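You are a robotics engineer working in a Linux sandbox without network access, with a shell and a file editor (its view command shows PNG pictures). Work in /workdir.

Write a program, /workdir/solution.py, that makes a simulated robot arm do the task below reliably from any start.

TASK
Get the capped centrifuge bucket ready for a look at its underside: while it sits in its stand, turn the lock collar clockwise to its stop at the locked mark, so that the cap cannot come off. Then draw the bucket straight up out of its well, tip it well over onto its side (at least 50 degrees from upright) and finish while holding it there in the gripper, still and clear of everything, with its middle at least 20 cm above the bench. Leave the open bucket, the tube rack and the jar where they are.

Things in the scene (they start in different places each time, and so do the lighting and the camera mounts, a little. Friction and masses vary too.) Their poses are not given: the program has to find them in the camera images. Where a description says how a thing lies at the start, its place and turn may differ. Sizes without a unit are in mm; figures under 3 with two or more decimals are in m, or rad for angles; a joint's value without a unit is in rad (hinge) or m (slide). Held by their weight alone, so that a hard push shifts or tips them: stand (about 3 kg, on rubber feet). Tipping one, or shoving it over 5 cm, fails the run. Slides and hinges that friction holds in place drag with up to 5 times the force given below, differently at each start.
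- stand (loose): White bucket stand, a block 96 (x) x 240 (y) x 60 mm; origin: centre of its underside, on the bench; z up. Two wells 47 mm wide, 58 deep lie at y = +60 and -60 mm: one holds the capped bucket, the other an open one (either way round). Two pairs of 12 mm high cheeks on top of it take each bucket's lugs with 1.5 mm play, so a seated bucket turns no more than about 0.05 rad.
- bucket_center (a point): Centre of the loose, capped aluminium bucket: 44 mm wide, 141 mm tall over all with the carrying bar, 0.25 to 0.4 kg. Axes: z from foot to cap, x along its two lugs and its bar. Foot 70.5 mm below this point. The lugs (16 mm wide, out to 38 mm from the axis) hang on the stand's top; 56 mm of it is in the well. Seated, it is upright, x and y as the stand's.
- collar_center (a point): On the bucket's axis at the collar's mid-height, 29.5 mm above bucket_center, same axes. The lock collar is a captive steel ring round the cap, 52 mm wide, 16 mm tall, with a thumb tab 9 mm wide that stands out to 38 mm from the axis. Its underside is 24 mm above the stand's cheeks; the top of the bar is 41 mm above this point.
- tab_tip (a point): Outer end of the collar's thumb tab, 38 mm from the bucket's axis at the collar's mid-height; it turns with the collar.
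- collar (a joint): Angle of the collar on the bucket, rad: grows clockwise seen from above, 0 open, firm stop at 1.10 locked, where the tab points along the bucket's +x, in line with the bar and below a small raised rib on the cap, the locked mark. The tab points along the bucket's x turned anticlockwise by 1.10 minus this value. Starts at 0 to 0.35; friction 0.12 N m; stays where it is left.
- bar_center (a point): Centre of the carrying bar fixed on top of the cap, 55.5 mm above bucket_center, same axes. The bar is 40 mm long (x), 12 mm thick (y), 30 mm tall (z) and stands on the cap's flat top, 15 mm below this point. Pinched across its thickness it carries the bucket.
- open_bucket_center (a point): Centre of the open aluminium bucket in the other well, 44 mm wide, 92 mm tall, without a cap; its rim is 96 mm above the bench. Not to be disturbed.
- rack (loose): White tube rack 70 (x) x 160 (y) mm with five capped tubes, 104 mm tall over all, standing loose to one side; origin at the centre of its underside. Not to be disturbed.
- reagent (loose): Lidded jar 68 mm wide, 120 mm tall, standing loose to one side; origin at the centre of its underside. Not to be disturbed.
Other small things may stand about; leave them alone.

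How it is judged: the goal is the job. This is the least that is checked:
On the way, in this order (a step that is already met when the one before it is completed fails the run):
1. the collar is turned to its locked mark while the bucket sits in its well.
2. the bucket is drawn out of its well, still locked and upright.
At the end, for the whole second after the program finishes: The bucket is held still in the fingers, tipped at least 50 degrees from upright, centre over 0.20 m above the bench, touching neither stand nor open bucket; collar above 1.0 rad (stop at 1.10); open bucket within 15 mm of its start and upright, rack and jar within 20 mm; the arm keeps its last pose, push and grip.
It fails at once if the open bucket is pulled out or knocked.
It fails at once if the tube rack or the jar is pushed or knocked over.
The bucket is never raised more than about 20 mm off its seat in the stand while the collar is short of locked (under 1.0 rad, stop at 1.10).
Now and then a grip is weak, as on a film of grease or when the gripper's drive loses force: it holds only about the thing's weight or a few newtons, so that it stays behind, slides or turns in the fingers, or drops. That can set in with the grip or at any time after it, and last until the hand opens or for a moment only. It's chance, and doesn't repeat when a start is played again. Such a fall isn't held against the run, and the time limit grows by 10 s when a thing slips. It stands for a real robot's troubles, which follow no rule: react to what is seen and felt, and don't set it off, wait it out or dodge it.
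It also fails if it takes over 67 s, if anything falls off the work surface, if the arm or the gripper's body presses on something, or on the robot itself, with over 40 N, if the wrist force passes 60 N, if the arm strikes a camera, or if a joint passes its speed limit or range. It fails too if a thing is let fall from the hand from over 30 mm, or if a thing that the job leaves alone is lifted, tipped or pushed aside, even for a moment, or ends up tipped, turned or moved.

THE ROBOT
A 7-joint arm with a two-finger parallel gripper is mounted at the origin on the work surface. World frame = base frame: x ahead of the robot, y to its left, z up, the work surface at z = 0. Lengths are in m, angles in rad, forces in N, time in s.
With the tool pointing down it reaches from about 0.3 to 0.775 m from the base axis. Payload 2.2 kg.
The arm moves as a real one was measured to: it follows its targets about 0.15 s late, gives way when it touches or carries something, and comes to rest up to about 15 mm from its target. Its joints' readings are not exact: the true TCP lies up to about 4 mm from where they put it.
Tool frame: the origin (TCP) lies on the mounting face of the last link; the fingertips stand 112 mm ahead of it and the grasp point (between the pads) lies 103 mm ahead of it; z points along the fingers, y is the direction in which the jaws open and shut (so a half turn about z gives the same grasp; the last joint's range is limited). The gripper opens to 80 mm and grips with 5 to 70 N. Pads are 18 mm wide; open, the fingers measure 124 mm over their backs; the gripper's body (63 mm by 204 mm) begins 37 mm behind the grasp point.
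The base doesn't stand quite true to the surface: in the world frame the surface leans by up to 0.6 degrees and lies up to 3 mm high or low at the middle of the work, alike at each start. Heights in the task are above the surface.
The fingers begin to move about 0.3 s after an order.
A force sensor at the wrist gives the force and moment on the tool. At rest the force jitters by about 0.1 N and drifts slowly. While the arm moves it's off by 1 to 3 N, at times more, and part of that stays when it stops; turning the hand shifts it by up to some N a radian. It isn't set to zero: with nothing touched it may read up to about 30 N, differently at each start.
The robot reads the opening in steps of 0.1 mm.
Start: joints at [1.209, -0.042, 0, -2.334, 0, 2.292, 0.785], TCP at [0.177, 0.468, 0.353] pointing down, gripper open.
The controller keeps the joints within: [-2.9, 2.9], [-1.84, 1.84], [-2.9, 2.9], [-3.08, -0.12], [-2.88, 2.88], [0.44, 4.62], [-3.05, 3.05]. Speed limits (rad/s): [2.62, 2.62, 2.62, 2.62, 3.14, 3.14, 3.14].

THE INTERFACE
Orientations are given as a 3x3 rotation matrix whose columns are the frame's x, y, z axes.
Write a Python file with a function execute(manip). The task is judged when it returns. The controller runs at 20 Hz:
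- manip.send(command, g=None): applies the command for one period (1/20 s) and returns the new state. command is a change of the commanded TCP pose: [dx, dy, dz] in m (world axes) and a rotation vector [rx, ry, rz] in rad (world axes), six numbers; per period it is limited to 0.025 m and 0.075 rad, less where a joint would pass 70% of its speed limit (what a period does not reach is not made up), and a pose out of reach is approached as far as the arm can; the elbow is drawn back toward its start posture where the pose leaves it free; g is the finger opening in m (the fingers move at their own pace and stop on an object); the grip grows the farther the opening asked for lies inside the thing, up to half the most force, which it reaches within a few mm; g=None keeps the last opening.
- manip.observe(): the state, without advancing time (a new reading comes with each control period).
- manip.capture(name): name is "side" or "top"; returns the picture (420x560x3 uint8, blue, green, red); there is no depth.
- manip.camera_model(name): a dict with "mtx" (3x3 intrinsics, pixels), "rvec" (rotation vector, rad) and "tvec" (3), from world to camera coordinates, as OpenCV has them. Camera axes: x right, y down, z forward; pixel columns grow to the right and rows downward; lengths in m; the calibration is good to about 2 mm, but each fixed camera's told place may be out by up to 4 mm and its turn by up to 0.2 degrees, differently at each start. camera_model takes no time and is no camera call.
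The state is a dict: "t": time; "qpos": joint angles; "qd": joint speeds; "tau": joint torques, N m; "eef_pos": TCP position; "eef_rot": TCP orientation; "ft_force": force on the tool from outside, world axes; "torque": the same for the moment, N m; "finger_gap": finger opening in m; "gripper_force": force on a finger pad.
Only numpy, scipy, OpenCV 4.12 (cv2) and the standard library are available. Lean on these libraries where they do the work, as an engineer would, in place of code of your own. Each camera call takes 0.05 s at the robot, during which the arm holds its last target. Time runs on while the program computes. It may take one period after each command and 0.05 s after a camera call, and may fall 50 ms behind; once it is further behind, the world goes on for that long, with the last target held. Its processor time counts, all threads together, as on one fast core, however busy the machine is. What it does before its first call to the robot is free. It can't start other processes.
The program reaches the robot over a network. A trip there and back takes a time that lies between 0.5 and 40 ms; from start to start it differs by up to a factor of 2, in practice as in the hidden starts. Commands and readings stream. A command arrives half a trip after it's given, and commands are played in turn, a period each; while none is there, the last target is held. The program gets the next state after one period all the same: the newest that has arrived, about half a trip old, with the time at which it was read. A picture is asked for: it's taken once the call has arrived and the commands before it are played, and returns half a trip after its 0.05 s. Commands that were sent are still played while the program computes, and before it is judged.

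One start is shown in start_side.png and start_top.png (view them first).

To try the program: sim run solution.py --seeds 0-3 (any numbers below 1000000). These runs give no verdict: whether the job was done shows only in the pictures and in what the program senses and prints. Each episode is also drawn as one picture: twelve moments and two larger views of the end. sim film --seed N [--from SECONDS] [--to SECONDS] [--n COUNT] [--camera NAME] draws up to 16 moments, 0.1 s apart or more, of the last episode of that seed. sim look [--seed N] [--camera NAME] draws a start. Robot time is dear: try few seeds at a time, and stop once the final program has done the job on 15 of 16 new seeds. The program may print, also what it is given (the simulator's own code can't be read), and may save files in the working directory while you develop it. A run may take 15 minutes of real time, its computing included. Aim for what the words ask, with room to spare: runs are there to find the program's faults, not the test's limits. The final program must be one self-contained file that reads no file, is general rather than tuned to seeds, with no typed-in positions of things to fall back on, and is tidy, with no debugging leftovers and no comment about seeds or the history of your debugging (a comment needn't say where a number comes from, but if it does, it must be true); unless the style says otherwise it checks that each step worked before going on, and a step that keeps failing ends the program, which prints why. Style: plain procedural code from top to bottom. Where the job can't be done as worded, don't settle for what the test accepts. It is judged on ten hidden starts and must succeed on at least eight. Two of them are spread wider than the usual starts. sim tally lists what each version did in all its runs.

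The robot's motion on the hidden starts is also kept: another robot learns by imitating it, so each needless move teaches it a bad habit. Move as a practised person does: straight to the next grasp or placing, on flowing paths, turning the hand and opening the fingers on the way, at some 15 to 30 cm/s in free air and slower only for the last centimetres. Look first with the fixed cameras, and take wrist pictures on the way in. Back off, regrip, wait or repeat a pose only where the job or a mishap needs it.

View /workdir/start_side.png

View /workdir/start_top.png

```bash
cd /workdir; ls -la; sim --help; sim run --help; sim look --help; sim film --help; nproc; python3 -c "import cv2,scipy,numpy;print(cv2.__version__,scipy.__version__,numpy.__version__)"; python3 -c "import matplotlib"
```

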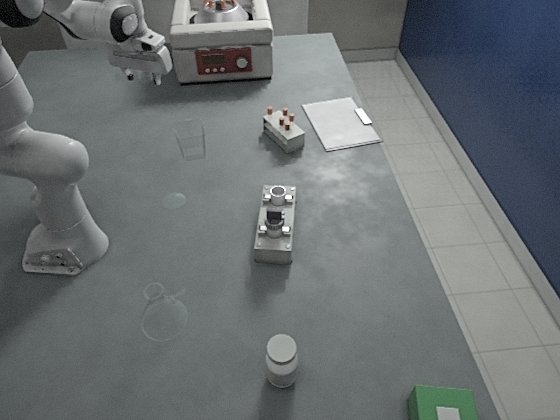

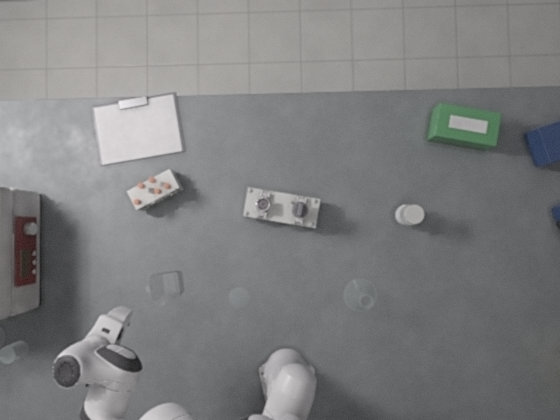

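```text
total 600
drwxr-xr-x  3 agent agent   4096 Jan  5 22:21 .
drwxr-xr-x 23 root  root    4096 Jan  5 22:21 ..
drwxr-xr-x  2 agent agent   4096 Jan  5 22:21 pics
-rw-r--r--  1 agent agent 323251 Jan  1  1970 start_side.png
-rw-r--r--  1 agent agent 278136 Jan  1  1970 start_top.png
usage: sim [-h] {run,look,film,tally} ...

positional arguments:
  {run,look,film,tally}

options:
  -h, --help            show this help message and exit
usage: sim run [-h] [--seeds SEEDS] [--film] program

positional arguments:
  program

options:
  -h, --help     show this help message and exit
  --seeds SEEDS
  --film
usage: sim look [-h] [--seed SEED] [--camera CAMERA]

options:
  -h, --help       show this help message and exit
  --seed SEED
  --camera CAMERA
usage: sim film [-h] [--seed SEED] [--from START] [--to STOP] [--n N]
                [--camera CAMERA]

options:
  -h, --help       show this help message and exit
  --seed SEED
  --from START
  --to STOP
  --n N
  --camera CAMERA
4
4.12.0 1.16.1 2.3.5
Traceback (most recent call last):
  File "<string>", line 1, in <module>
    import matplotlib
ModuleNotFoundError: No module named 'matplotlib'
```

```bash
cd /workdir; mkdir -p data; cat > grab.py <<'E'
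import numpy as np, pickle, time
def execute(manip):
    d={'s':manip.observe()}
    for n in ('side','top'):
        d[n]=[manip.capture(n) for _ in range(4)]
        d[n+'_m']=manip.camera_model(n)
    print(d['s'],d['side_m'],d['top_m'])
    pickle.dump(d,open('data/g_%d.pkl'%(time.time()*1000),'wb'))
E
time sim run grab.py --seeds 0-1; ls data pics; sim look --seed 2
```

```text
seed 0: ran (1.93 s)
  peaks (forces smoothed over 0.04 s; joint_speed as a share of its limit): {'wrist_N': 0.05, 'joint_speed': 0.0}
  printed:
    {'t': 0.0, 'qpos': array([ 1.20889684e+00, -3.83926781e-02,  1.06265548e-04, -2.33368408e+00,
           -3.04493246e-07,  2.29254253e+00,  7.85406152e-01]), 'qd': array([-0.00194047, -0.00071095, -0.00153313,  0.0002081 ,  0.00097405,
            0.00277982,  0.0003866 ]), 'tau': array([ -0.10220974, -27.43174208,  -0.10597163,  21.12116573,
             0.46501208,   2.39110707,  -0.08064888]), 'eef_pos': array([0.17706282, 0.46786137, 0.35197223]), 'eef_rot': array([[ 3.53959052e-01,  9.35260419e-01, -9.68938995e-04],
           [ 9.35256881e-01, -3.53960378e-01, -2.57244116e-03],
           [-2.74886841e-03,  4.33197165e-06, -9.99996222e-01]]), 'ft_force': array([ 2.66183696,  5.06378537, -8.47850617]), 'torque': array([ 0.11952822, -0.16013099, -0.05926812]), 'gripper_force': 0.0, 'finger_gap': 0.080484} {'mtx': array([[431.00112036,   0.        , 273.00303898],
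           [  0.        , 431.00112036, 208.24451083],
           [  0.        ,   0.        ,   1.        ]]), 'rvec': array([ 2.38138048, -0.12349218,  0.05523857]), 'tvec': array([-0.54993971,  0.09881988,  1.17964316])} {'mtx': array([[420.54366374,   0.        , 280.17676657],
           [  0.        , 420.54366374, 210.27349221],
           [  0.        ,   0.        ,   1.        ]]), 'rvec': array([ 2.18473426, -2.19781931,  0.06274433]), 'tvec': array([-0.01327738,  0.55337834,  1.38176589])}
seed 1: ran (1.87 s)
  peaks (forces smoothed over 0.04 s; joint_speed as a share of its limit): {'wrist_N': 0.05, 'joint_speed': 0.0}
  printed:
    {'t': 0.0, 'qpos': array([ 1.20890080e+00, -3.83890453e-02,  1.00737419e-04, -2.33368803e+00,
            8.15283839e-07,  2.29255302e+00,  7.85398317e-01]), 'qd': array([-1.65985505e-03,  1.70667079e-06,  2.12799243e-03,  1.86818180e-03,
            1.21492697e-03,  1.32323241e-03,  9.36366251e-04]), 'tau': array([ -0.09919506, -27.40930999,  -0.09518771,  21.14786863,
             0.4849943 ,   2.39972257,  -0.0810001 ]), 'eef_pos': array([0.17706353, 0.46786111, 0.35196963]), 'eef_rot': array([[ 3.53953877e-01,  9.35262377e-01, -9.68899195e-04],
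           [ 9.35258848e-01, -3.53955203e-01, -2.56934860e-03],
           [-2.74596199e-03,  3.25935368e-06, -9.99996230e-01]]), 'ft_force': array([ 0.73964191, -4.86471878, -2.18730291]), 'torque': array([-0.05183625,  0.01414499, -0.05912604]), 'gripper_force': 0.0, 'finger_gap': 0.080484} {'mtx': array([[431.00112036,   0.        , 273.00303898],
           [  0.        , 431.00112036, 208.24451083],
           [  0.        ,   0.        ,   1.        ]]), 'rvec': array([ 2.38890746, -0.16569968,  0.03560486]), 'tvec': array([-0.54150811,  0.12605277,  1.18238574])} {'mtx': array([[420.54366374,   0.        , 280.17676657],
           [  0.        , 420.54366374, 210.27349221],
           [  0.        ,   0.        ,   1.        ]]), 'rvec': array([ 2.16327553, -2.20782869,  0.06886046]), 'tvec': array([0.00748136, 0.5514422 , 1.40071454])}
2 run
data:
g_1799187728925.pkl
g_1799187728938.pkl

pics:
picture: /workdir/pics/look_1.png

real	0m6.590s
user	0m0.039s
sys	0m0.005s
```

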